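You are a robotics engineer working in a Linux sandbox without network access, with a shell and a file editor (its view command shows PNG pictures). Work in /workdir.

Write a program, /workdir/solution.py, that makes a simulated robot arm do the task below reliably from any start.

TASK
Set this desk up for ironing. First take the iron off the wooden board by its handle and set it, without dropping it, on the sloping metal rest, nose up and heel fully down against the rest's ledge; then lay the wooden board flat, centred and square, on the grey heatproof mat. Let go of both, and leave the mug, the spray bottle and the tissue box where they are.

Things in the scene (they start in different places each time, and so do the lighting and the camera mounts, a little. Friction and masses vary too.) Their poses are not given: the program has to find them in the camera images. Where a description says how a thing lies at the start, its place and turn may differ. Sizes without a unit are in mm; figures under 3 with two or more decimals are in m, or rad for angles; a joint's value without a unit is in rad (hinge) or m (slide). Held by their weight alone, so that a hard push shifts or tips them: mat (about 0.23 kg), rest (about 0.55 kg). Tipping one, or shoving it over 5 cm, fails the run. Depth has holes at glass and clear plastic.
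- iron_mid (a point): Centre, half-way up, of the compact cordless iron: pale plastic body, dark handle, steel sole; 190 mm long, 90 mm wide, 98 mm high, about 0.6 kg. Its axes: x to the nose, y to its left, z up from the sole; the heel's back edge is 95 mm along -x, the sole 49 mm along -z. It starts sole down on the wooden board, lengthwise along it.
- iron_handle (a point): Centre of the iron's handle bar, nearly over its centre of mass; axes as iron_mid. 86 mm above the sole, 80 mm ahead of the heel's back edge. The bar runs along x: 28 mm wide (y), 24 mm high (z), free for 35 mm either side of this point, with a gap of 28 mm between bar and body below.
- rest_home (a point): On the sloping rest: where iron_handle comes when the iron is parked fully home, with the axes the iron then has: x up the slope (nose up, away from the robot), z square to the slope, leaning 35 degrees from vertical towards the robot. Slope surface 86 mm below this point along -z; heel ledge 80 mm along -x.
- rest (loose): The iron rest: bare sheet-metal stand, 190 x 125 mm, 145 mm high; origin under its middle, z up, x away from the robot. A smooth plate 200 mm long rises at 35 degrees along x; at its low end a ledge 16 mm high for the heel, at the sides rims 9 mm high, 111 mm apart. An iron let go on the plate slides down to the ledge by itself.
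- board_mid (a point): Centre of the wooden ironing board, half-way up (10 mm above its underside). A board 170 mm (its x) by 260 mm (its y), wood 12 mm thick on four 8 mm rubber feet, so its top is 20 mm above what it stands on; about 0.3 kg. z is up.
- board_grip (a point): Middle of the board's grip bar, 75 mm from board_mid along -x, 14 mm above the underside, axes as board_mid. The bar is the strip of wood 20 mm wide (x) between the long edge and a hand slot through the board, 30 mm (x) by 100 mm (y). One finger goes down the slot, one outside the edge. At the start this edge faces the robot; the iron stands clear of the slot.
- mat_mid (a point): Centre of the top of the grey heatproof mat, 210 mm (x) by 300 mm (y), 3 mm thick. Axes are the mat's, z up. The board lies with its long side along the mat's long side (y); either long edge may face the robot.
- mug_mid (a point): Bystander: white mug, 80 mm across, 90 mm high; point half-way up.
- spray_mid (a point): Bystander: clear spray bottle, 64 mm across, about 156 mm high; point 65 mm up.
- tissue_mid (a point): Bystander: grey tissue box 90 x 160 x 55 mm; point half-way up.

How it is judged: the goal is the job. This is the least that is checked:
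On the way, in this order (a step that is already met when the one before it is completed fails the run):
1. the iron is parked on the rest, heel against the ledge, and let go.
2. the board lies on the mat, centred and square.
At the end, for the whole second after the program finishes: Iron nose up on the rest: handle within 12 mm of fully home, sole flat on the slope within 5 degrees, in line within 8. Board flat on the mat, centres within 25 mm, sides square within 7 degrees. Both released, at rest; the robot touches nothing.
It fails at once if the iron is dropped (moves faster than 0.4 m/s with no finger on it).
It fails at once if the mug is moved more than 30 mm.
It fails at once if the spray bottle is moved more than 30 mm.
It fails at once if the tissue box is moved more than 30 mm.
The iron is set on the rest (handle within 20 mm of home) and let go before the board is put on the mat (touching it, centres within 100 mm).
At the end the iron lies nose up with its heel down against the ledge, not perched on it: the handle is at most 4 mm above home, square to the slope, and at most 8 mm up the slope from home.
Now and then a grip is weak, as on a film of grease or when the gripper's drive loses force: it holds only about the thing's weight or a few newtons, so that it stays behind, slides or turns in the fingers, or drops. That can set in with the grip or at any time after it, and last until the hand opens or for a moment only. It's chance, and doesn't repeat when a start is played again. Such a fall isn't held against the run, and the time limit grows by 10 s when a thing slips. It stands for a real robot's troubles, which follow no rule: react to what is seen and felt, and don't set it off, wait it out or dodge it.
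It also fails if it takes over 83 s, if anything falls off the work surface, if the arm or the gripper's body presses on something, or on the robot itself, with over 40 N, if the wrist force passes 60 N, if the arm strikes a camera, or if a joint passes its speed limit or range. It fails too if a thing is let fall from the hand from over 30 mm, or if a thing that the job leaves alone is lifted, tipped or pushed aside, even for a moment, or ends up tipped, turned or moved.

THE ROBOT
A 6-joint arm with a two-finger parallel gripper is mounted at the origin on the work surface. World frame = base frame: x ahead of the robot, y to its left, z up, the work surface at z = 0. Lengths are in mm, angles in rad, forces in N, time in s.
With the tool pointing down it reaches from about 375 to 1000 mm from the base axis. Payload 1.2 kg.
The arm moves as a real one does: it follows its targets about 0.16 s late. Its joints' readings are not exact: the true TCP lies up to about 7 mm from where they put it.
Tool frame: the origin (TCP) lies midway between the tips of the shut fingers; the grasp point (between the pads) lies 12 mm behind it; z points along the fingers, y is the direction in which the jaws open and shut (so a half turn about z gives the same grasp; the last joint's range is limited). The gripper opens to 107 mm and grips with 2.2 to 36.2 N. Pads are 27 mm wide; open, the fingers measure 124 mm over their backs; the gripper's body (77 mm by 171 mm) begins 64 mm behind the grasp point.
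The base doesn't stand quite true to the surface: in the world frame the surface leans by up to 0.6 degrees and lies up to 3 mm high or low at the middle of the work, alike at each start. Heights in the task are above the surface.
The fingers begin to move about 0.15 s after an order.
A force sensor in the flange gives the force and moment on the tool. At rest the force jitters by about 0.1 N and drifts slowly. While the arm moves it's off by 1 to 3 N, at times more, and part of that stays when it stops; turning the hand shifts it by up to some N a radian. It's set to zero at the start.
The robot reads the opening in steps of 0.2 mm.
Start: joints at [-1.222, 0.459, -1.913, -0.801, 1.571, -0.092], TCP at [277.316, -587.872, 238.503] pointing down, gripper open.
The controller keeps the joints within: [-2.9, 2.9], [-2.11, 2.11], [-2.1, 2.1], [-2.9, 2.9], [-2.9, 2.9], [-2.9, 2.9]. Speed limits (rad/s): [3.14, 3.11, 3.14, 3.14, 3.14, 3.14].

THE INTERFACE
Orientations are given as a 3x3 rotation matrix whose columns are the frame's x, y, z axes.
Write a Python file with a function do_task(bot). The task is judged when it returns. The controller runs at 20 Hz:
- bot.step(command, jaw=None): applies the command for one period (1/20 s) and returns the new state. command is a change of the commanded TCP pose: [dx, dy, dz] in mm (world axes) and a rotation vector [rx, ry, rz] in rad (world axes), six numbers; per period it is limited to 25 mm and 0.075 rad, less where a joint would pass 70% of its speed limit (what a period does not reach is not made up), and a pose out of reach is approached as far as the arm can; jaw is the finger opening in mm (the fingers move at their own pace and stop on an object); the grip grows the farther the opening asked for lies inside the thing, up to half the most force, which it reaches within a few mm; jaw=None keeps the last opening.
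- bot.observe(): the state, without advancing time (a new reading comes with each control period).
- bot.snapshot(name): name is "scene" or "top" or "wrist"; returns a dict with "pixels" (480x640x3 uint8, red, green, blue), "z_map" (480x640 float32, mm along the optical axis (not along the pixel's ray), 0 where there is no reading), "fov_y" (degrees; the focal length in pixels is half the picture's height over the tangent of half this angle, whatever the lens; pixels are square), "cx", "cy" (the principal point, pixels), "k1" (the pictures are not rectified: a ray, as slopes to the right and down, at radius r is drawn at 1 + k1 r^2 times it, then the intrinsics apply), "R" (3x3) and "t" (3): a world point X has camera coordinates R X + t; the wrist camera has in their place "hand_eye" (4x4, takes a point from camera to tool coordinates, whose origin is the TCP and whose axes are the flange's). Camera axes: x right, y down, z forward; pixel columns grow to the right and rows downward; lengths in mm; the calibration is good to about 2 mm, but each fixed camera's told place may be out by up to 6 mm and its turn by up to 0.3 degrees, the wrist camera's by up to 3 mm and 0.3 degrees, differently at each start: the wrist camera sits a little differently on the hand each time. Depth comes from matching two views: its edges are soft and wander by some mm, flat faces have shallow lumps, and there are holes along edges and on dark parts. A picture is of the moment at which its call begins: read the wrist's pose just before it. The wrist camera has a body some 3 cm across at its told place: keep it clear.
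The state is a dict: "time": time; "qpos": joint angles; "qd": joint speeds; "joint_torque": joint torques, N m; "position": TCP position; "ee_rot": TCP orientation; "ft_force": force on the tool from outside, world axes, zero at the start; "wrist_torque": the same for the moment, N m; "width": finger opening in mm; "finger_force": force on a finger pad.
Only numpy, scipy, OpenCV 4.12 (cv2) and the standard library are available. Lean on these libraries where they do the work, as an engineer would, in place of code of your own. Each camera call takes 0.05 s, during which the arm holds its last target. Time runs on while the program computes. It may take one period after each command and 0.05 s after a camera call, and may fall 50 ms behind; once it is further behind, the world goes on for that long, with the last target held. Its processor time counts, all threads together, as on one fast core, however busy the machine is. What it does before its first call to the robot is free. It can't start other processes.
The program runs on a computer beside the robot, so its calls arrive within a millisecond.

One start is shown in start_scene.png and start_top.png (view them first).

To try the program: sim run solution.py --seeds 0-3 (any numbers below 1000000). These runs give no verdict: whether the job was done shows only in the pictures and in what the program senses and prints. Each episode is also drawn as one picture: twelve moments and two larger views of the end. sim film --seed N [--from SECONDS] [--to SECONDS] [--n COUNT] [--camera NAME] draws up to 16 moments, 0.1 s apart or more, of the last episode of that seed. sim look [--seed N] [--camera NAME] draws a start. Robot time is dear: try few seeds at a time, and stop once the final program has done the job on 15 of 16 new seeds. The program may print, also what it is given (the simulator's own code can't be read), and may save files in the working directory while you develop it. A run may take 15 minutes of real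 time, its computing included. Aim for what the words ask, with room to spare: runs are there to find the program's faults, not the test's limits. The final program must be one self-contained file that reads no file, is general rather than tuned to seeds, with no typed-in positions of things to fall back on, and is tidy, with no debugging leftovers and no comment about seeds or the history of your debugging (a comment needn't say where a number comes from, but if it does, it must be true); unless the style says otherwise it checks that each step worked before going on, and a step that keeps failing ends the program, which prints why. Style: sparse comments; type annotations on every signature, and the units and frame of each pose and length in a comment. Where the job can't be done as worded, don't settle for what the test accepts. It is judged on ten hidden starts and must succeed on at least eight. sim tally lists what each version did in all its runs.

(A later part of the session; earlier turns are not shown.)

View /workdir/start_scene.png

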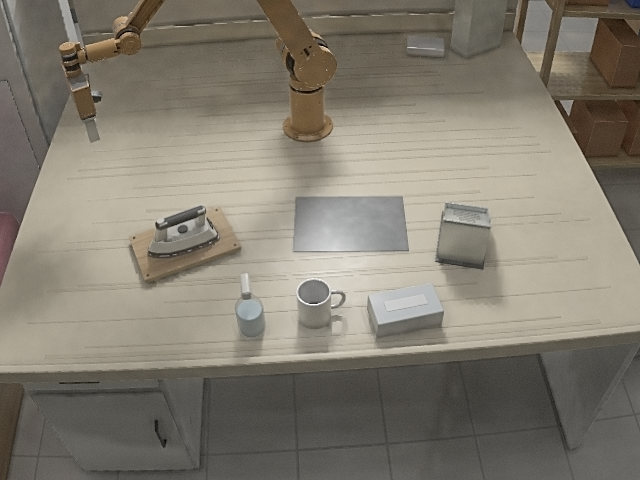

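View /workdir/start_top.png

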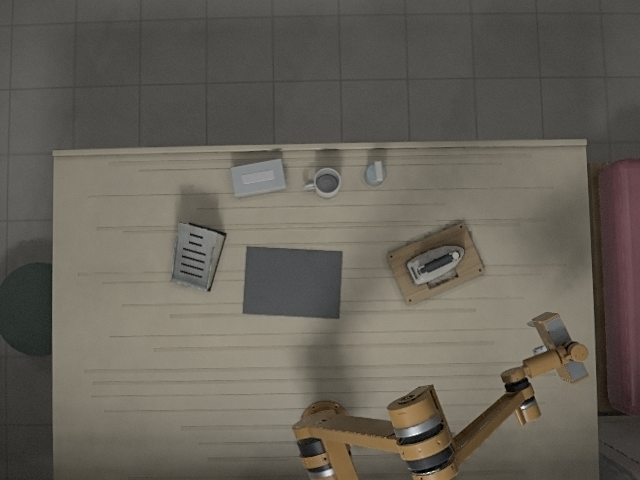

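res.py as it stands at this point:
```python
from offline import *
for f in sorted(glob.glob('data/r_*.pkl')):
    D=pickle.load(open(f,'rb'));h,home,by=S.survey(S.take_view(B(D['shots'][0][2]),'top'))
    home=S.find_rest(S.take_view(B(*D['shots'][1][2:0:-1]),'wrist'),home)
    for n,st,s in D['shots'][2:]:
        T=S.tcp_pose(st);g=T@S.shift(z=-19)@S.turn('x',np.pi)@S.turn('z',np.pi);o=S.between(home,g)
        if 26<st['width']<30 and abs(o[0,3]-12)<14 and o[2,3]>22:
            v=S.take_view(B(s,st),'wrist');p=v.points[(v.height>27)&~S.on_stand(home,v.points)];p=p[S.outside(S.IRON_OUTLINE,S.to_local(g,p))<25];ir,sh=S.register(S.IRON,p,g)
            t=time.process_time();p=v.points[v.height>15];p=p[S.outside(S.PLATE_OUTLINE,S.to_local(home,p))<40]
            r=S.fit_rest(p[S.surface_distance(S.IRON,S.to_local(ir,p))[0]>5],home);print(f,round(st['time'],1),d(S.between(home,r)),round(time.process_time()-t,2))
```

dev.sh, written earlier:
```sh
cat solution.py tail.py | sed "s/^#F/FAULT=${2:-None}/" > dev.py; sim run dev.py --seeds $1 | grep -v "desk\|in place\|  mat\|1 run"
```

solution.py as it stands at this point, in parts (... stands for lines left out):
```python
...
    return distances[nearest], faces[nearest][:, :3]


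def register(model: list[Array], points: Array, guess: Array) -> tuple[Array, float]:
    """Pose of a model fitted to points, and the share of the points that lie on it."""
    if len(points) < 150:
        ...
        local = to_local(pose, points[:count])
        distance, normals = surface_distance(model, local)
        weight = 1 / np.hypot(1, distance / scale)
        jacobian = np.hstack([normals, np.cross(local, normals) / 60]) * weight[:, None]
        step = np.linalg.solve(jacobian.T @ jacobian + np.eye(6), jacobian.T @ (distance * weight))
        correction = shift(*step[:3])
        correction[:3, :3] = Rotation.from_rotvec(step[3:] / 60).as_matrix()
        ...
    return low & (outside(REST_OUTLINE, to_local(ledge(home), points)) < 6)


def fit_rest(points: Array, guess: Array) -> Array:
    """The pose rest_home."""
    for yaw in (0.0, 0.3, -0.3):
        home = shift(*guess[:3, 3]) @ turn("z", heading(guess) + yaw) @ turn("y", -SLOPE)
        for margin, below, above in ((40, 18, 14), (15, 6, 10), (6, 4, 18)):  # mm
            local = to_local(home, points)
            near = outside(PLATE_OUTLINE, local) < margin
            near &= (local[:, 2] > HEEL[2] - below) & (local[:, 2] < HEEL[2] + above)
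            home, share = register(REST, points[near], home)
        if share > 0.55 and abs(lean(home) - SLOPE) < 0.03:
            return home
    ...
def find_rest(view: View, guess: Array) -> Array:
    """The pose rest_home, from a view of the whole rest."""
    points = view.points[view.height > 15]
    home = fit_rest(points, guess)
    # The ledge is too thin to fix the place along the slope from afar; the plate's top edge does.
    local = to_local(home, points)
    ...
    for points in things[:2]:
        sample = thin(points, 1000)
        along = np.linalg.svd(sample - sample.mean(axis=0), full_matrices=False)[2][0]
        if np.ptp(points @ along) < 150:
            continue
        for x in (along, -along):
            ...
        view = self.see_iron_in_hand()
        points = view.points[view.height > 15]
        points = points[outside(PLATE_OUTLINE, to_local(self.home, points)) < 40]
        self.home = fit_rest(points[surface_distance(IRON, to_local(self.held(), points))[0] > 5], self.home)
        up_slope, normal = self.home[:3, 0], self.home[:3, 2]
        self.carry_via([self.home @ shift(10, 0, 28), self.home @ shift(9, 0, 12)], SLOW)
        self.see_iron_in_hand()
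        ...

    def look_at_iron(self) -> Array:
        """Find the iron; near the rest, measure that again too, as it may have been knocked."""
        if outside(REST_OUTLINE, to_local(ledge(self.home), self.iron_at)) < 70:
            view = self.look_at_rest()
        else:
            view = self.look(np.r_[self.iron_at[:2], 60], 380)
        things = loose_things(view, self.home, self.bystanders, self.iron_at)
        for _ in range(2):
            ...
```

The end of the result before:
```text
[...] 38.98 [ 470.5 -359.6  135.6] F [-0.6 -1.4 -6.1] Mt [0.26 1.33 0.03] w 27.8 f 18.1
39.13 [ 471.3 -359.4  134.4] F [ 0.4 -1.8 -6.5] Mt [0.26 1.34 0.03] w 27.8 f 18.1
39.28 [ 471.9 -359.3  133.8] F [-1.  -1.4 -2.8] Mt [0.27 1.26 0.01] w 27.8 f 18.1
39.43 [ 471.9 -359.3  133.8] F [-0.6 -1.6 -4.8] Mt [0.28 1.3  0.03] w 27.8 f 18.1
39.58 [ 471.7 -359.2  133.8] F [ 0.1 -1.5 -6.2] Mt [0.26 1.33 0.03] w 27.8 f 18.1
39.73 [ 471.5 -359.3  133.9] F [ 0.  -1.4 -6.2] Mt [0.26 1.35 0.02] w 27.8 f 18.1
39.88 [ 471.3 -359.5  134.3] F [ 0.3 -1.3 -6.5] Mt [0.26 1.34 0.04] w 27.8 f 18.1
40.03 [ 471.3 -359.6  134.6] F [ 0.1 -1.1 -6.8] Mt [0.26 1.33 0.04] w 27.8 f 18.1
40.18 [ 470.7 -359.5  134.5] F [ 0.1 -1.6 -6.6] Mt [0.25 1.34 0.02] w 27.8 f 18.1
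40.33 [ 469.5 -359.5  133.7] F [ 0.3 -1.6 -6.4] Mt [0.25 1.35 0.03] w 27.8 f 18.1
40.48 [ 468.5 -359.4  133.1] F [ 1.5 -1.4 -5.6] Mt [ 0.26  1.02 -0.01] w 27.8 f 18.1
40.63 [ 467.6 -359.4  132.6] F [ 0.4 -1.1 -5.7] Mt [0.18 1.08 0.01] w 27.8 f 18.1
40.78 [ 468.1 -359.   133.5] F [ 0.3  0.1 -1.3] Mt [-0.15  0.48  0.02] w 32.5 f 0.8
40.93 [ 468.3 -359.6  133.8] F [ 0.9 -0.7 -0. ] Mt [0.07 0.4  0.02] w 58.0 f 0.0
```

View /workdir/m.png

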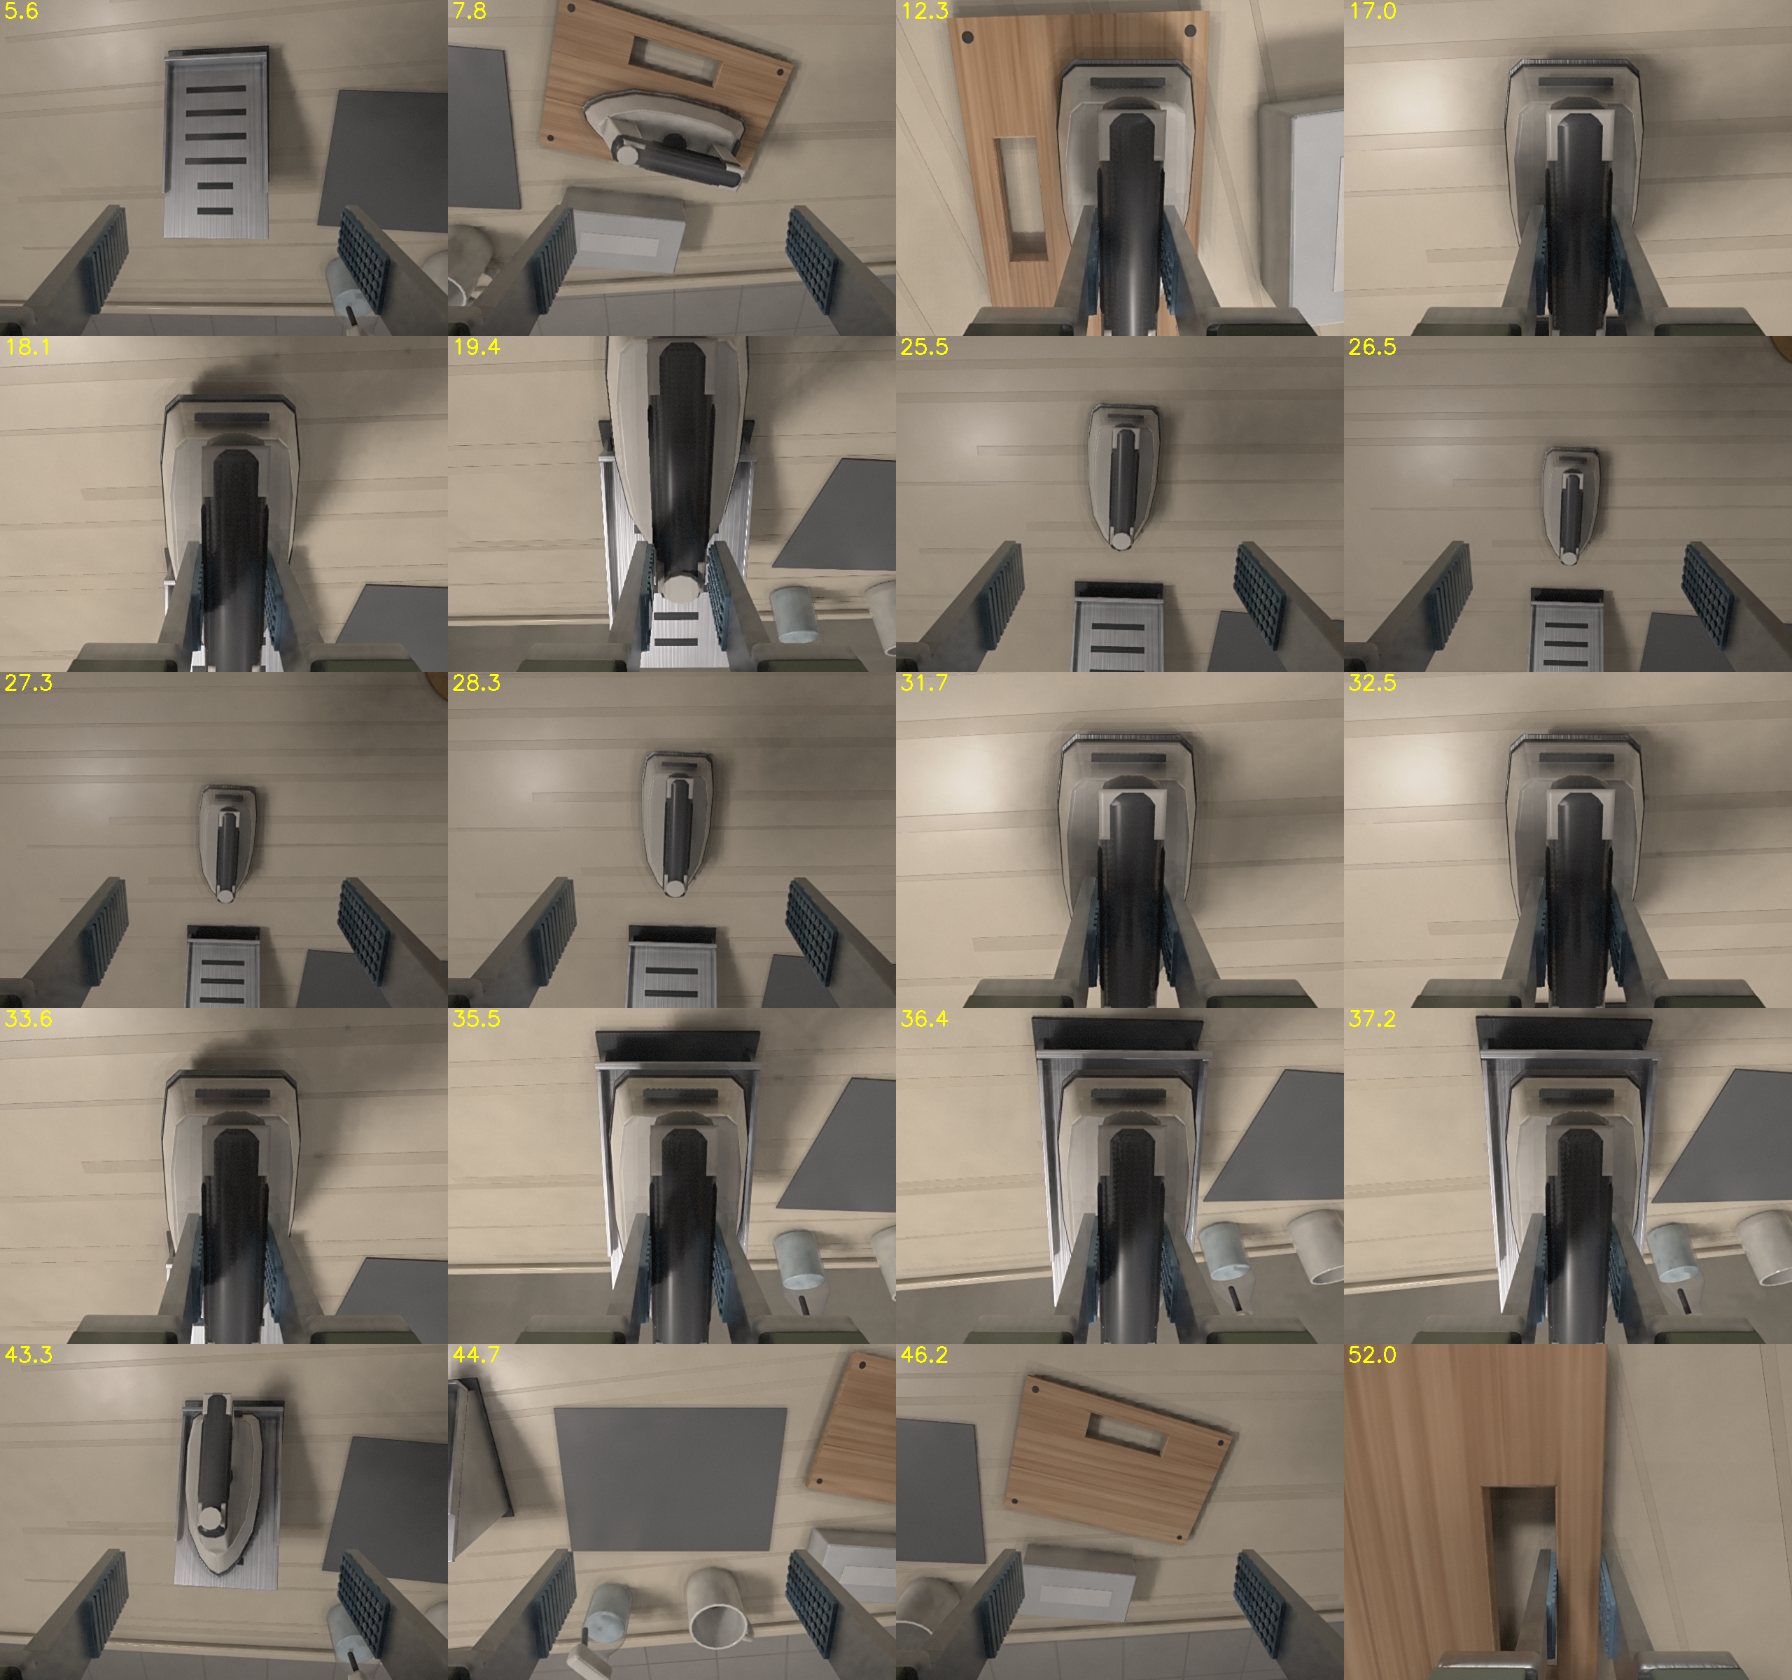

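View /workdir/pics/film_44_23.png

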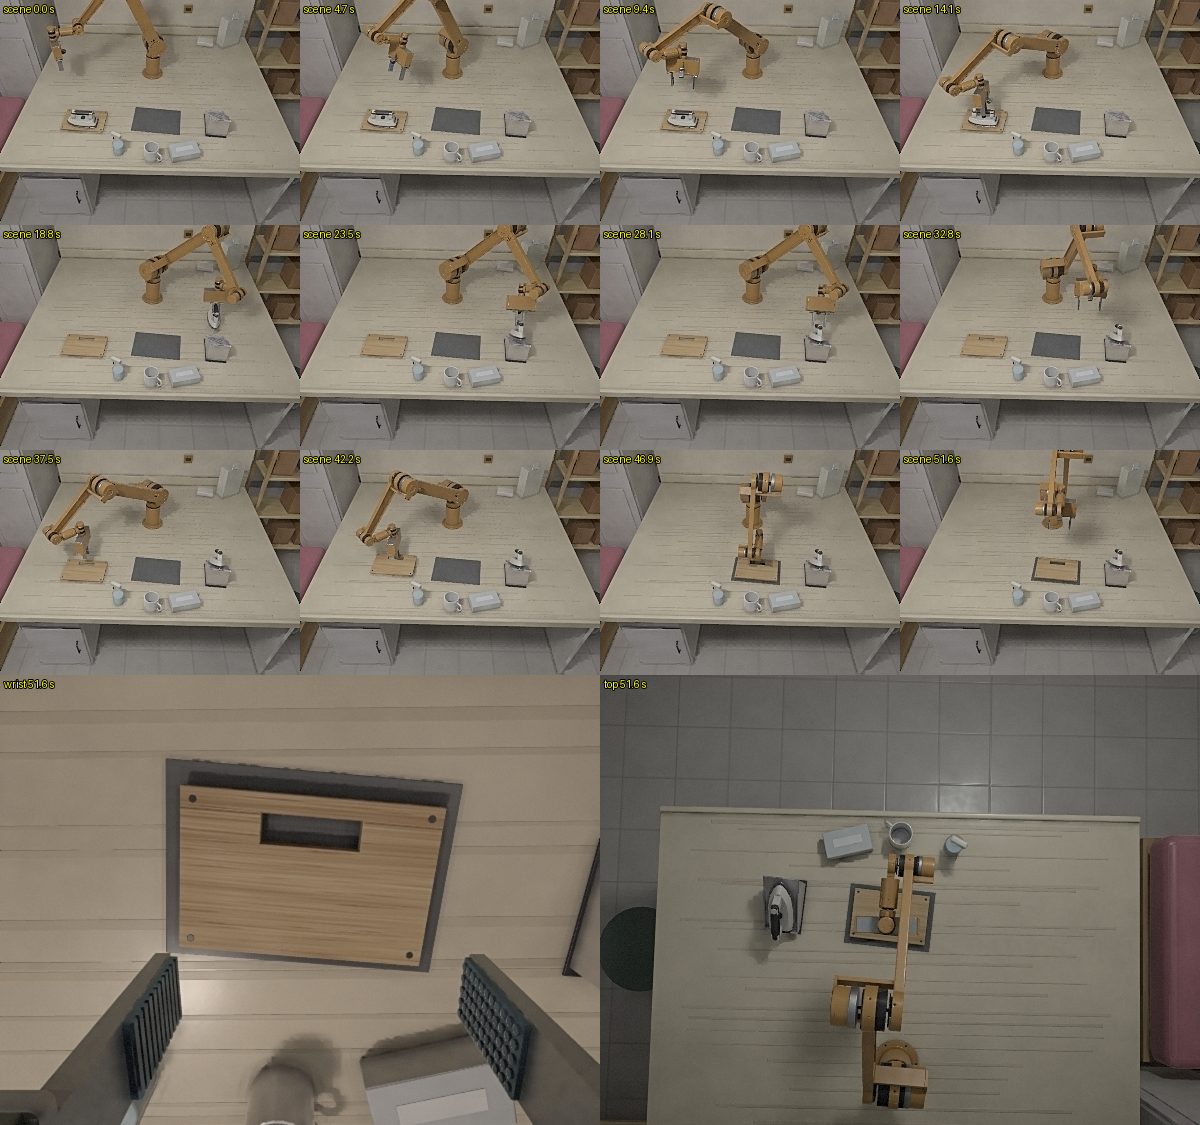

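```bash
cd /workdir; python3 - <<'E'
s=open('solution.py').read()
def rep(a,b,new):
    global s
    i=s.index(a);j=s.index(b,i);s=s[:i]+new+s[j:]
def sub(a,b):
    global s
    assert a in s,a
    s=s.replace(a,b)
sub("def register(model: list[Array], points: Array, guess: Array) -> tuple[Array, float]:","def register(model: list[Array], points: Array, guess: Array,\n             keep_lean: bool = False) -> tuple[Array, float]:")
sub('''        jacobian = np.hstack([normals, np.cross(local, normals) / 60]) * weight[:, None]
''','''        arms = np.cross(local, normals) / 60
        if keep_lean:
            arms = np.outer(arms @ pose[2, :3], pose[2, :3])
        jacobian = np.hstack([normals, arms]) * weight[:, None]
''')
sub("def fit_rest(points: Array, guess: Array) -> Array:","def fit_rest(points: Array, guess: Array, keep_lean: bool) -> Array:")
sub('''home = shift(*guess[:3, 3]) @ turn("z", heading(guess) + yaw) @ turn("y", -SLOPE)''','''home = shift(*guess[:3, 3]) @ turn("z", yaw) @ shift(*-guess[:3, 3]) @ guess''')
sub("register(REST, points[near], home)","register(REST, points[near], home, keep_lean)")
sub("fit_rest(points, guess)","fit_rest(points, guess, keep_lean=False)")
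sub("        self.home = fit_rest(points[surface_distance(IRON, to_local(self.held(), points))[0] > 5], self.home)\n","        points = points[surface_distance(IRON, to_local(self.held(), points))[0] > 5]\n        self.home = fit_rest(points, self.home, keep_lean=True)\n")
sub("np.ptp(points @ along) < 150","np.ptp(points @ along) < 120")
sub('''        if outside(REST_OUTLINE, to_local(ledge(self.home), self.iron_at)) < 70:
            view = self.look_at_rest()
        else:
''','''        gap = outside(REST_OUTLINE, to_local(ledge(self.home), self.iron_at))
        if gap < 170:
            view = self.look_at_rest()
        if gap > 50:
''')
open('solution.py','w').write(s)
E
sed -i 's/>5\],home)/>5],home,True)/' res.py; OMP_NUM_THREADS=1 python3 res.py; sh dev.sh 24 "(1,lambda s,t:s['ee_rot'][2,2]>-.85 and s['position'][2]>140 and t>5);DUR=.3"; cat solution.py
```

```text
data/r_10073.pkl 30.6 [-2.2  1.4  1.5 -0.3  0.2] 0.06
data/r_11842.pkl 35.5 [ 0.4  0.8  7.2 -0.1  0. ] 0.03
data/r_12535.pkl 19.9 [ 0.1  0.8  1.9 -0.3  0.2] 0.06
data/r_14763.pkl 30.6 [-0.1  0.7  1.3  0.   0. ] 0.06
data/r_15696.pkl 29.0 [-1.6  0.3  2.5 -0.1  0.1] 0.06
data/r_17129.pkl 21.3 [-1.4  0.5  2.6 -0.3  0.2] 0.06
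data/r_17436.pkl 23.0 [-4.2 -2.2  2.3 -0.5  0.3] 0.05
data/r_1807.pkl 21.9 [-2.1  0.8  1.6  0.   0. ] 0.06
data/r_20776.pkl 22.5 [-1.3 -0.6  2.8  0.   0. ] 0.06
data/r_22380.pkl 20.1 [-0.8  1.1  1.1  0.   0. ] 0.06
data/r_2327.pkl 20.7 [-0.9  0.9 -0.7 -0.1  0.1] 0.05
data/r_25613.pkl 21.3 [-1.3  1.1  0.3 -0.2  0.1] 0.06
data/r_26894.pkl 20.0 [-1.6  2.1  0.9 -0.2  0.1] 0.06
data/r_27376.pkl 22.1 [ 0.4  0.3  2.6 -0.2  0.1] 0.06
data/r_34011.pkl 19.7 [-0.6  0.9  0.7 -0.1  0.1] 0.06
data/r_364.pkl 19.8 [-0.4  1.4 -0.2 -0.2  0.1] 0.06
data/r_377.pkl 20.7 [-0.1  0.4  1.5 -0.3  0.2] 0.06
data/r_5627.pkl 21.6 [-2.4  1.4  0.2 -0.2  0.1] 0.06
data/r_6011.pkl 21.4 [-1.2  0.3  2.3 -0.1  0. ] 0.05
data/r_6683.pkl 21.0 [-1.3 -0.   1.8 -0.2  0.1] 0.05
data/r_7645.pkl 21.2 [-2.5  0.3  2.9 -0.1  0. ] 0.05
data/r_9104.pkl 29.2 [-2.   1.3  0.  -0.1  0.1] 0.05
data/r_99.pkl 31.0 [-1.3  0.7  0.7  0.   0. ] 0.05
seed 24: ran (58.49 s, 0.69 s of it while the program computed)
  peaks (forces smoothed over 0.04 s; joint_speed as a share of its limit): {'wrist_N': 7.18, 'joint_speed': 0.43}
  printed:
      9.1 s  iron from home: 33.6 mm up the slope, -649.2 aside, -75.3 above, tilted 36.4 deg, turned -111.3 deg
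    loosened 20.5917
     23.2 s  the iron has left the fingers
     25.6 s  iron from home: -169.8 mm up the slope, 1.9 aside, 47.4 above, tilted 34.9 deg, turned -0.3 deg
     40.0 s  iron from home: 1.8 mm up the slope, -0.4 aside, -0.1 above, tilted 0.9 deg, turned 0.3 deg
     43.1 s  board from the mat's centre: 347.0 mm, turned -21.8 deg
     57.1 s  board from the mat's centre: 2.5 mm, turned -0.2 deg
    data/r_8479.pkl
seed 24 drawn, picture: /workdir/pics/film_45_24.png
"""Park the iron on its rest, then lay the board on the mat.

Lengths are in mm, angles in rad, forces in N, times in s. A pose is a 4x4 matrix.
Poses and points are in the world frame unless a comment names another.
"""
from __future__ import annotations

from collections import deque
from contextlib import suppress
from dataclasses import dataclass
from itertools import product
from typing import Any, Callable, Optional, Sequence

import cv2
import numpy as np
from scipy import ndimage
from scipy.spatial import ConvexHull, cKDTree
from scipy.spatial.transform import Rotation, Slerp

Array = np.ndarray
State = dict[str, Any]
Watch = Callable[[State], bool]

PERIOD = 0.05
ATTEMPTS = 4

# Link lengths of the arm, mm.
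SHOULDER, OFFSET, UPPER_ARM, FOREARM, WRIST, HAND = 263.58, 59.96, 518.4, 379.15, 153.79, 217.79
JOINT_RANGE = np.array([2.88, 2.08, 2.08, 2.88, 2.88, 2.88])
# Speeds of the TCP: (mm/s, rad/s).
FAST, CARRY, DOCK, SLOW = (450.0, 1.35), (200.0, 0.9), (130.0, 0.5), (90.0, 0.5)
LOWER, CREEP = (22.0, 0.2), (10.0, 0.2)

SLOPE = np.radians(35.0)
HEEL = np.array([-80.0, 0.0, -86.0])  # mm, iron frame (origin at iron_handle)
LEDGE_HEIGHT = 29.0  # mm above the desk, where the rest's plate meets its ledge
BOARD_TOP = 20.0  # mm above the board's feet
BAR_X = -75.0  # mm, grip bar in the board frame (origin under its middle, level with its feet)
IRON_LIFT, BOARD_LIFT = 14.0, 20.0  # mm
GRIP_DEPTH = 19.0  # mm, fingertips past the middle of the iron's handle
IRON_JAW, BOARD_JAW = 62.0, 40.0  # mm, openings for reaching in and letting go
HOVER = 45.0  # mm, back along the fingers from there
# Outlines from above: (x min, x max, half width), mm, in each thing's own frame.
IRON_OUTLINE, BOARD_OUTLINE, MAT_OUTLINE = (-80, 110, 45), (-85, 85, 130), (-105, 105, 150)
REST_OUTLINE = (-25, 180, 66)  # mm, from the foot of the ledge
PLATE_OUTLINE = (-84, 118.5, 58)  # mm, rest_home frame


class StepFailed(Exception):
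    """A step did not work; the message says why."""


# ---------------------------------------------------------------- geometry

def shift(x: float = 0.0, y: float = 0.0, z: float = 0.0) -> Array:
    pose = np.eye(4)
    pose[:3, 3] = x, y, z  # mm
    return pose


def turn(axis: str, angle: Any) -> Array:
    pose = np.tile(np.eye(4), np.shape(angle) + (1, 1))
    pose[..., :3, :3] = Rotation.from_euler(axis, np.asarray(angle)[..., None]).as_matrix()
    return pose


def to_world(pose: Array, points: Array) -> Array:
    return points @ pose[:3, :3].T + pose[:3, 3]


def to_local(pose: Array, points: Array) -> Array:
    return (points - pose[:3, 3]) @ pose[:3, :3]


def between(a: Array, b: Array) -> Array:
    """Pose b in the frame of pose a."""
    return np.linalg.inv(a) @ b


def heading(pose: Array) -> float:
    return float(np.arctan2(pose[1, 0], pose[0, 0]))


def lean(pose: Array) -> float:
    return float(np.arccos(np.clip(pose[2, 2], -1, 1)))


def wrap(angle: Any, period: float = 2 * np.pi) -> Any:
    return (angle + period / 2) % period - period / 2


def levelled(pose: Array) -> Array:
    return shift(*pose[:3, 3]) @ turn("z", heading(pose))


def polyline(poses: Sequence[Array], per_leg: int = 12) -> Array:
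    """Poses along straight legs through the given ones."""
    keys = np.array(poses)
    knots = np.arange(len(keys))
    s = np.linspace(0, knots[-1], per_leg * knots[-1] + 1)
    path = np.tile(np.eye(4), (len(s), 1, 1))
    path[:, :3, :3] = Slerp(knots, Rotation.from_matrix(keys[:, :3, :3]))(s).as_matrix()
    path[:, :3, 3] = resample(s, knots, keys[:, :3, 3])
    return path


def resample(at: Array, knots: Array, rows: Array) -> Array:
    return np.column_stack([np.interp(at, knots, column) for column in rows.T])


def outside(outline: Sequence[float], points: Array) -> Array:
    """Distance (mm) from an outline to points given in its frame; 0 inside it."""
    back, front, half = outline
    dx = np.abs(points[..., 0] - (back + front) / 2) - (front - back) / 2
    return np.hypot(np.maximum(dx, 0), np.maximum(np.abs(points[..., 1]) - half, 0))


def thin(points: Array, count: int) -> Array:
    return points[np.random.default_rng(0).permutation(len(points))[:count]]


# ---------------------------------------------------------------- arm

def forward(q: Array) -> Array:
    """TCP pose(s) for joint angles q."""
    q1, q2, q3, q4, q5, q6 = q.T
    return (turn("z", q1) @ shift(0, OFFSET, SHOULDER) @ turn("y", q2) @ shift(z=UPPER_ARM)
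            @ turn("y", -q3) @ shift(z=FOREARM) @ turn("y", q4 - np.pi / 2) @ shift(x=WRIST)
            @ turn("x", q5 - np.pi / 2) @ turn("z", -q6) @ turn("x", np.pi) @ shift(z=HAND))


def inverse(path: Array, margin: float = 0.0) -> Optional[Array]:
    """Joint angles for TCP poses with the wrist folded under (q5 < 0); None if out of reach."""
    centre = path[:, :3, 3] - HAND * path[:, :3, 2]
    radius = np.hypot(centre[:, 0], centre[:, 1])
    if radius.min() < 3 * OFFSET:
        return None
    q1 = np.arctan2(centre[:, 1], centre[:, 0]) - np.arcsin(OFFSET / radius)
    hand = turn("z", -q1) @ path @ turn("x", np.pi)
    pitch, roll, spin = Rotation.from_matrix(hand[:, :3, :3]).as_euler("YXZ").T
    x = np.sqrt(radius**2 - OFFSET**2) + WRIST * np.cos(pitch)
    z = centre[:, 2] - SHOULDER - WRIST * np.sin(pitch)
    cosine = (x**2 + z**2 - UPPER_ARM**2 - FOREARM**2) / (2 * UPPER_ARM * FOREARM)
    if np.abs(cosine).max() > 0.95:
        return None
    bend = np.arccos(cosine)
    q2 = np.arctan2(x, z) - np.arctan2(FOREARM * np.sin(bend), UPPER_ARM + FOREARM * cosine)
    q4 = pitch + 1.5 * np.pi - q2 - bend
    q = np.column_stack([q1, q2, -bend, q4, -np.pi / 2 - roll, wrap(np.pi - spin)])
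    smooth = (np.abs(np.diff(q, axis=0)) < np.pi).all()
    return q if smooth and (np.abs(q) < JOINT_RANGE - margin).all() else None


def increments(path: Array) -> Array:
    """Steps between TCP poses as rows [dx, dy, dz, rx, ry, rz], world axes."""
    rotations = Rotation.from_matrix(path[:, :3, :3])
    return np.hstack([np.diff(path[:, :3, 3], axis=0),
                      (rotations[1:] * rotations[:-1].inv()).as_rotvec()])


def tcp_pose(state: State) -> Array:
    pose = shift(*state["position"])
    pose[:3, :3] = state["ee_rot"]
    return pose


class Arm:
    """Smooth, force-watched motion. self.q holds the commanded joint angles."""

    def __init__(self, bot: Any) -> None:
        self.bot = bot
        self.state: State = bot.observe()
        self.q: Array = np.array(self.state["qpos"])

    @property
    def pose(self) -> Array:
        return forward(self.q)

    @property
    def holding(self) -> bool:
        return self.state["width"] > 14 and self.state["finger_force"] > 0.5

    def wait(self, seconds: float, jaw: Optional[float] = None) -> Array:
        """Hold still; returns the force (N, world axes) at the end."""
        forces = []
        for _ in range(round(seconds / PERIOD)):
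            self.state = self.bot.step(np.zeros(6), jaw)
            forces.append(self.state["ft_force"])
        return np.mean(forces[-3:], axis=0)

    def set_jaw(self, opening: float) -> None:
        """Order an opening (mm) and wait until the fingers have stopped."""
        self.wait(0.3, opening)
        for _ in range(25):
            before = self.state["width"]
            self.wait(0.1)
            if abs(self.state["width"] - before) < 0.3:
                return

    def follow(self, joints: Array, speed: tuple[float, float], watch: Optional[Watch] = None,
               jaw: Optional[float] = None, max_force: float = 25.0) -> bool:
        """Run along a dense joint path; returns True if `watch` stopped it."""
        joints = np.vstack([self.q, joints])
        steps = increments(forward(joints))
        durations = np.max([np.linalg.norm(steps[:, :3], axis=1) / speed[0],
                            np.linalg.norm(steps[:, 3:], axis=1) / speed[1],
                            np.abs(np.diff(joints, axis=0)).max(axis=1) / 1.8], axis=0)
        times = np.r_[0, np.cumsum(durations + 1e-9)]
        ramp = 3 if speed in (LOWER, CREEP) else 7
        ticks = np.arange(-(ramp // 2), np.ceil(times[-1] / PERIOD) + ramp // 2 + 1) * PERIOD
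        joints = ndimage.uniform_filter1d(resample(ticks, times, joints), ramp, 0, mode="nearest")
        start_force = self.state["ft_force"]
        for q, step in zip(joints[1:], increments(forward(joints))):
            self.state, self.q = self.bot.step(step, jaw), q
            if watch and watch(self.state):
                return True
            if np.linalg.norm(self.state["ft_force"] - start_force) > max_force:
                self.ease_off()
                raise StepFailed("the hand ran into something")
        return False

    def ease_off(self) -> None:
        """Take the target back to where the lagging arm really is."""
        q = np.array(self.state["qpos"])
        path = forward(np.linspace(self.q, q, 1 + max(1, int(np.abs(q - self.q).max() / 0.02))))
        for step in increments(path):
            self.state = self.bot.step(step)
        self.q = q

    def move(self, poses: Sequence[Array], speed: tuple[float, float], **options: Any) -> bool:
        """Straight legs through TCP poses."""
        joints = inverse(polyline([self.pose, *poses], 8))
        if joints is None:
            raise StepFailed("a move is out of reach")
        return self.follow(joints, speed, **options)

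    def swing(self, *goals: Array, jaw: Optional[float] = None) -> None:
        """Fast move of the empty hand, straight in joint space."""
        legs = [np.linspace(a, b, 12) for a, b in zip([self.q, *goals], goals)]
        self.follow(np.vstack(legs), FAST, jaw=jaw, max_force=30.0)

    def touch(self, travel: Array, force: float, speed: tuple[float, float] = CREEP) -> bool:
        """Creep by up to `travel` (mm, world axes) until resisted by `force`; True on contact."""
        free = self.wait(0.35)
        direction = travel / np.linalg.norm(travel)

        def resisted(state: State) -> bool:
            return (free - state["ft_force"]) @ direction > force

        touched = self.move([shift(*travel) @ self.pose], speed, watch=resisted)
        if touched:
            self.ease_off()
        return touched

    def load_watch(self) -> Watch:
        """Fires when the fingers move, the grip fades or the load on the hand changes."""
        width, grip = self.state["width"], self.state["finger_force"]

        def load(state: State) -> tuple[float, float]:
            return state["ft_force"][2], state["wrist_torque"] @ state["ee_rot"][:, 0]

        history = deque([load(self.state)] * 10, maxlen=10)

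        def changed(state: State) -> bool:
            history.append(load(state))
            loads = np.array(history)
            lift, moment = loads[-3:].mean(axis=0) - loads[:5].mean(axis=0)  # N, N m
            return (abs(state["width"] - width) > 1.0 or state["finger_force"] < 0.7 * grip
                    or lift > 3.5 or abs(moment) > 0.17)

        return changed

    def fold_wrist(self) -> None:
        """Take joint 5 through zero: only then does the hand reach the near part of the desk."""
        base = self.q[0]
        self.swing(np.array([base + 0.1, 0.45, -1.7, 0.7, 0.4, 0.0]),
                   np.array([base + 0.1, 0.45, -1.7, 0.7, -0.4, 0.0]),
                   np.array([base + 0.3, 0.5, -1.6, 2.2, -np.pi / 2, 0.0]))
        self.wait(0.4)
        if np.abs(self.state["qpos"] - self.q).max() > 0.03:
            raise StepFailed("the wrist did not fold under")


# ---------------------------------------------------------------- perception

@dataclass
class View:
    """One picture, as images of per-pixel values."""
    points: Array  # mm, world frame
    height: Array  # mm above the desk; NaN where there is no usable depth
    ground: Array  # mm, world frame: where each pixel's ray meets the desk
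    colour: Array
    holes: Array
    camera: Array  # pose


def take_view(bot: Any, name: str) -> View:
    hand = tcp_pose(bot.observe())
    shot = bot.snapshot(name)
    if name == "wrist":
        camera, stride, noise = hand @ shot["hand_eye"], 2, 1.5
    else:
        camera, stride, noise = np.eye(4), 1, 10.0
        camera[:3, :3], camera[:3, 3] = shot["R"].T, -shot["R"].T @ shot["t"]
    depth = cv2.medianBlur(shot["z_map"], 3)
    jump = cv2.morphologyEx(depth, cv2.MORPH_GRADIENT, np.ones((3, 3)))
    depth, jump = depth[::stride, ::stride], jump[::stride, ::stride]

    focal = 240 / np.tan(np.radians(shot["fov_y"]) / 2)
    matrix = np.array([[focal, 0, shot["cx"]], [0, focal, shot["cy"]], [0, 0, 1]])
    pixels = np.dstack(np.meshgrid(np.arange(0.0, 640, stride), np.arange(0.0, 480, stride)))
    slopes = cv2.undistortPoints(pixels.reshape(-1, 1, 2), matrix, np.array([shot["k1"], 0, 0, 0]))
    rays = np.dstack([slopes.reshape(pixels.shape), np.ones(depth.shape)]) @ camera[:3, :3].T
    points = camera[:3, 3] + rays * depth[..., None]
    usable = (depth > 0) & (jump < 6 * noise)
< truncated lines 351-653 >
...                 shift(*towards_base, max(225 - out[2, 3], 10)) @ out, out):
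                if inverse(polyline([hand, out, up], 4)) is not None:
                    self.arm.move([out], CARRY)
                    self.arm.move([up], FAST)
                    return

    def held(self) -> Array:
        """Pose of the thing in the hand."""
        return self.arm.pose @ np.linalg.inv(self.grasp)

    def carry(self, path: Array, speed: tuple[float, float], check: Callable[[], Any]) -> None:
        """Take the held thing along a path; stop and check it whenever the load changes."""
        while len(path):
            joints = inverse(path @ self.grasp)
            if joints is None:
                raise StepFailed("the thing sits in the fingers so that its goal is out of reach")
            if not self.arm.follow(joints, speed, self.arm.load_watch()):
                return
            check()
            reached = np.linalg.norm(joints - self.arm.q, axis=1).argmin()
            path = path[min(reached + 1, len(path) - 1):] if len(path) > 1 else path[:0]

    def set_down(self, limit: float) -> None:
        """Lower whatever is still in the fingers, by up to `limit` (mm), until it is supported."""
        self.arm.wait(0.1)
        if self.arm.holding:
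            self.arm.touch(np.array([0, 0, -limit]), 3.0, LOWER)

    # -------- iron

    def carry_via(self, poses: Sequence[Array], speed: tuple[float, float]) -> None:
        self.carry(polyline([self.held(), *poses]), speed, self.see_iron_in_hand)

    def plan_iron(self, iron: Array) -> tuple[Array, Array, list[Array]]:
        """The hand's pose in the iron frame, the iron's path to the front of the rest, and its
        further poses from there: none if it must be set down there and gripped anew."""
        level, *onwards = approach(self.home)
        iron = levelled(iron) if lean(iron) < 0.05 else iron
        lifted = shift(z=IRON_LIFT) @ iron
        if iron[2, 0] > 0.15 and self.before_rest(iron):
            endings = [onwards[-1:]]
            along = np.clip(between(self.home, iron)[0, 3], -50, 12)
            paths = [polyline([lifted, shift(z=15) @ lifted, self.home @ shift(along, 0, 34)])]
        else:
            endings = [onwards, []]
            start = levelled(lifted)
            start[2, 3] = max(start[2, 3] + 60 * np.sin(lean(iron)), level[2, 3] - 6)
            obstacles = self.obstacles()
            short = wrap(heading(level) - heading(start))
            paths = [np.vstack([polyline([lifted, start], 4), path])
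                     for change in (short, short - np.copysign(2 * np.pi, short))
                     for nearest in (365, 338, 400)
                     for path in carry_paths(start, level, IRON_OUTLINE, obstacles, change, nearest)[:2]]
        # The hand may tilt along the handle, face either way and, at full stretch, lean the iron.
        for ending, side, roll, tilt in product(endings, (np.pi, 0.0), (0, 0.05, -0.05, 0.1, -0.1),
                                                (0, 0.15, -0.15, 0.3, -0.3, 0.45, -0.45)):
            grasp = turn("y", tilt) @ turn("z", side) @ turn("x", np.pi) @ shift(z=GRIP_DEPTH)
            hand = iron @ turn("x", roll) @ grasp
            if inverse(np.array([hand @ shift(z=-HOVER), hand]), 0.02) is None:
                continue
            if ending and inverse(np.array([*ending, self.home]) @ grasp, 0.04) is None:
                continue
            for path in paths:
                path = np.vstack([[iron], path])
                path = path @ turn("x", roll * np.clip(np.linspace(1.5, -0.5, len(path)), 0, 1))
                if inverse(np.array([*path, *ending]) @ grasp, 0.04) is not None:
                    return grasp, path, ending
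        raise StepFailed("no clear way within reach from the iron to the rest")

    def before_rest(self, iron: Array) -> bool:
        """Whether the iron reaches on to the rest from its low end."""
        local = between(ledge(self.home), iron)
        return local[0, 3] > -140 and abs(local[1, 3]) < 80 and abs(heading(local)) < 0.7

    def see_iron_in_hand(self) -> View:
        """Measure the grasp anew and note any slip; fails if the iron is no longer safely held."""
        self.arm.wait(0.3)
        hand = tcp_pose(self.arm.state)
        view = take_view(self.bot, "wrist")
        guess = hand @ np.linalg.inv(self.grasp)
        points = view.points[(view.height > BOARD_TOP + 7) & ~on_stand(self.home, view.points)]
        points = points[outside(IRON_OUTLINE, to_local(guess, points)) < 25]
        for sunk, pitch in product((0, -13, -26), (0, 0.35)):
            iron, share = register(IRON, points, shift(z=sunk) @ guess @ turn("y", pitch))
            if share > 0.8:
                break
        if share <= 0.8 or not self.arm.holding:
            raise StepFailed("the iron has left the fingers")
        self.grasp = between(iron, hand)
        slip = between(guess, iron)
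        self.slipped |= abs(slip[2, 3]) > 4 or abs(slip[0, 3]) > 10 or abs(slip[2, 0]) > 0.09
        if self.grasp[2, 3] > -4 or abs(self.grasp[0, 3]) > 30 or abs(slip[2, 0]) > 0.45:
            raise StepFailed("the iron is sliding out of the fingers")
        return view

    def check_iron(self) -> None:
        """For places where the iron can be set down: any slip calls for a new grip."""
        self.see_iron_in_hand()
        if self.slipped:
            raise StepFailed("the iron slid or turned in the fingers")

    def seat_iron(self) -> None:
        """From over the plate: lower the sole on to it, then the heel against the ledge."""
        arm = self.arm
        # Seeing the rest in the same picture as the iron cancels the arm's own error.
        view = self.see_iron_in_hand()
        points = view.points[view.height > 15]
        points = points[outside(PLATE_OUTLINE, to_local(self.home, points)) < 40]
        points = points[surface_distance(IRON, to_local(self.held(), points))[0] > 5]
        self.home = fit_rest(points, self.home, keep_lean=True)
        up_slope, normal = self.home[:3, 0], self.home[:3, 2]
        self.carry_via([self.home @ shift(10, 0, 28), self.home @ shift(9, 0, 12)], SLOW)
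        self.see_iron_in_hand()
        arm.move([self.home @ shift(6, 0, 8) @ self.grasp], SLOW)
        arm.touch(-14 * normal, 2.5)
        if abs(between(self.home, self.held())[2, 3]) > 4:
            self.see_iron_in_hand()
            if between(self.home, self.held())[2, 3] > 4:
                self.carry_via(approach(self.home)[:1:-1], SLOW)
                raise StepFailed("the iron does not go down between the rest's rims")
        arm.move([shift(*0.7 * normal) @ arm.pose], SLOW)
        arm.touch(-12 * up_slope, 2.5)

    def make_safe(self) -> None:
        """Bring the held iron to where it can be set down flat."""
        iron = self.held()
        off = between(self.home, iron)
        level, tilted, before, over = approach(self.home)
        if not self.before_rest(iron):
            poses = [shift(z=5) @ levelled(iron)] if lean(iron) > 0.06 else []
        elif off[0, 3] > -3 and off[2, 3] < 16:
            poses = []
        else:
            poses = [over, before, tilted, level] if off[0, 3] > -30 else [tilted, level]
        if poses:
            self.arm.move([pose @ self.grasp for pose in poses], CARRY,
                          watch=lambda state: state["width"] < 20)

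    def move_iron(self, iron: Array) -> None:
        arm = self.arm
        self.grasp, path, onwards = self.plan_iron(iron)
        self.slipped = lifted = False
        hand = path[0] @ self.grasp
        self.hover(hand @ shift(z=-HOVER), IRON_JAW)
        try:
            arm.move([hand], SLOW, max_force=10.0)
            arm.wait(0.15)
            arm.set_jaw(10.0)
            if not 24 < arm.state["width"] < 32:
                raise StepFailed("the fingers did not close on the iron's handle")
            arm.move([path[1] @ self.grasp], SLOW)
            self.check_iron()
            lifted = True
            self.carry(path[1:], CARRY, self.see_iron_in_hand)
            if not onwards:
                raise StepFailed("the rest is out of reach with this grip")
            if len(onwards) > 1:
                self.check_iron()
                self.carry_via([onwards.pop(0)], CARRY)
                self.check_iron()
            self.carry_via(onwards, DOCK)
            self.seat_iron()
        except StepFailed:
            arm.wait(0.2)
            if lifted and arm.holding:
                with suppress(StepFailed):
                    self.make_safe()
            self.set_down(60.0)
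            raise
        finally:
            self.iron_at = self.held()[:3, 3]
            self.let_go(IRON_JAW)

    def look_at_iron(self) -> Array:
        """Find the iron; near the rest, measure that again too, as it may have been knocked."""
        gap = outside(REST_OUTLINE, to_local(ledge(self.home), self.iron_at))
        if gap < 170:
            view = self.look_at_rest()
        if gap > 50:
            view = self.look(np.r_[self.iron_at[:2], 60], 380)
        things = loose_things(view, self.home, self.bystanders, self.iron_at)
        for _ in range(2):
            with suppress(StepFailed):
                return find_iron(things)
            self.iron_at = things[0].mean(axis=0) if things else self.iron_at - (120, 0, 0)
            view = self.look(np.r_[self.iron_at[:2] - (30, 0), 50], 480)
            things = loose_things(view, self.home, self.bystanders, self.iron_at)
        return find_iron(things)

    def iron_parked(self, iron: Array) -> bool:
        off = between(self.home, iron)
        x, y, z = off[:3, 3]
        self.report(f"iron from home: {x:.1f} mm up the slope, {y:.1f} aside, {z:.1f} above, "
                    f"tilted {np.degrees(lean(off)):.1f} deg, turned {np.degrees(heading(off)):.1f} deg")
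        return (abs(x) < 5 and abs(y) < 9 and abs(z) < 3
                and lean(off) < np.radians(3.5) and abs(heading(off)) < np.radians(6))

    # -------- board

    def look_at_board(self) -> Array:
        """Find the board, and the mat again if that shows around it."""
        try:
            view = self.look(self.board_at, 480)
            board = find_board(view)
        except StepFailed:
            view = self.look(self.board_at, 580)
            board = find_board(view)
        self.board_at = board[:3, 3]
        if np.linalg.norm(self.board_at - self.mat[:3, 3]) < 100:
            with suppress(StepFailed):
                self.mat = find_mat(view, 7.0, 6.0)
        return board

    def board_laid(self, board: Array) -> bool:
        off = between(self.mat, board)
        distance, skew = np.linalg.norm(off[:2, 3]), wrap(heading(off), np.pi)
        self.report(f"board from the mat's centre: {distance:.1f} mm, turned {np.degrees(skew):.1f} deg")
        return distance < 12 and abs(skew) < np.radians(3.5)

    def plan_board(self, board: Array) -> tuple[Array, Array]:
        """The hand's pose in the board frame and the board's path after lifting."""
        start, goal = shift(z=BOARD_LIFT) @ board, shift(z=BOARD_LIFT - 3) @ self.mat
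        change = wrap(heading(goal) - heading(start), np.pi)
        options = []
        for path in carry_paths(start, goal, BOARD_OUTLINE, self.obstacles(), change, 420):
            for side in (np.pi / 2, -np.pi / 2):
                grasp = shift(BAR_X, 0, 2) @ turn("z", side) @ turn("x", np.pi)
                joints = inverse(np.vstack([[shift(z=60) @ board, board], path]) @ grasp)
                if joints is not None:
                    options.append((np.abs(joints[:, 5]).max(), grasp))
            if options:
                return min(options, key=lambda option: option[0])[1], path
        raise StepFailed("no clear way within reach from the board to the mat")

    def check_board(self) -> None:
        """See that the board is in the fingers and that its far edge does not hang."""
        self.arm.wait(0.3)
        expected = tcp_pose(self.arm.state) @ np.linalg.inv(self.grasp)
        view = take_view(self.bot, "wrist")
        local = to_local(expected, view.points[view.height > 12])
        local = local[outside((-25, 60, 110), local) == 0]
        if len(local) < 500 or not self.arm.holding:
            raise StepFailed("the board has left the fingers")
        top = np.linalg.lstsq(np.c_[local[:, :2], np.ones(len(local))], local[:, 2], rcond=None)[0]
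        if BOARD_TOP - min(top @ (85, y, 1) for y in (-130, 130)) > BOARD_LIFT - 7:
            raise StepFailed("the board slid or turned in the fingers")

    def move_board(self, board: Array) -> None:
        arm = self.arm
        self.grasp, path = self.plan_board(board)
        hand = board @ self.grasp
        self.hover(shift(z=60) @ hand, BOARD_JAW)
        try:
            arm.move([shift(z=5) @ hand], SLOW, max_force=10.0)
            if not arm.touch(np.array([0, 0, -14.0]), 2.5):
                raise StepFailed("the fingertips did not reach the desk through the slot")
            arm.move([shift(z=2) @ arm.pose], SLOW)
            self.grasp = between(board, arm.pose)
            arm.set_jaw(4.0)
            if not 16 < arm.state["width"] < 24:
                raise StepFailed("the fingers did not close on the board's bar")
            arm.move([path[0] @ self.grasp], SLOW)
            self.check_board()
            self.carry(path, CARRY, self.check_board)
            self.check_board()
            arm.move([shift(z=10 - BOARD_LIFT) @ arm.pose], SLOW)
            arm.touch(np.array([0, 0, -14.0]), 3.5)
        except StepFailed:
            self.set_down(BOARD_LIFT + 8)
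            raise
        finally:
            self.board_at = self.held()[:3, 3]
            self.let_go(BOARD_JAW)

    # -------- sequence

    def achieve(self, what: str, locate: Callable[[], Array], done: Callable[[Array], bool],
                move: Callable[[Array], None]) -> None:
        """Look, move and look again until a thing is seen in its place."""
        trouble = "it does not lie well enough"
        for attempt in range(ATTEMPTS + 1):
            try:
                pose = locate()
                if done(pose):
                    self.report(f"the {what} is in place")
                    return
                if attempt < ATTEMPTS:
                    move(pose)
            except StepFailed as error:
                trouble = str(error)
                self.report(trouble)
        raise StepFailed(f"could not place the {what}: {trouble}")

    def run(self) -> None:
        self.arm.fold_wrist()
        self.look_at_rest()
        self.achieve("iron", self.look_at_iron, self.iron_parked, self.move_iron)
        self.mat = find_mat(self.look(self.mat[:3, 3], 480, heading(self.mat)), 7.0, 12.0)
        self.achieve("board", self.look_at_board, self.board_laid, self.move_board)


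def do_task(bot: Any) -> None:
    try:
        Job(bot).run()
    except StepFailed as error:
        print(f"Stopped: {error}")
```

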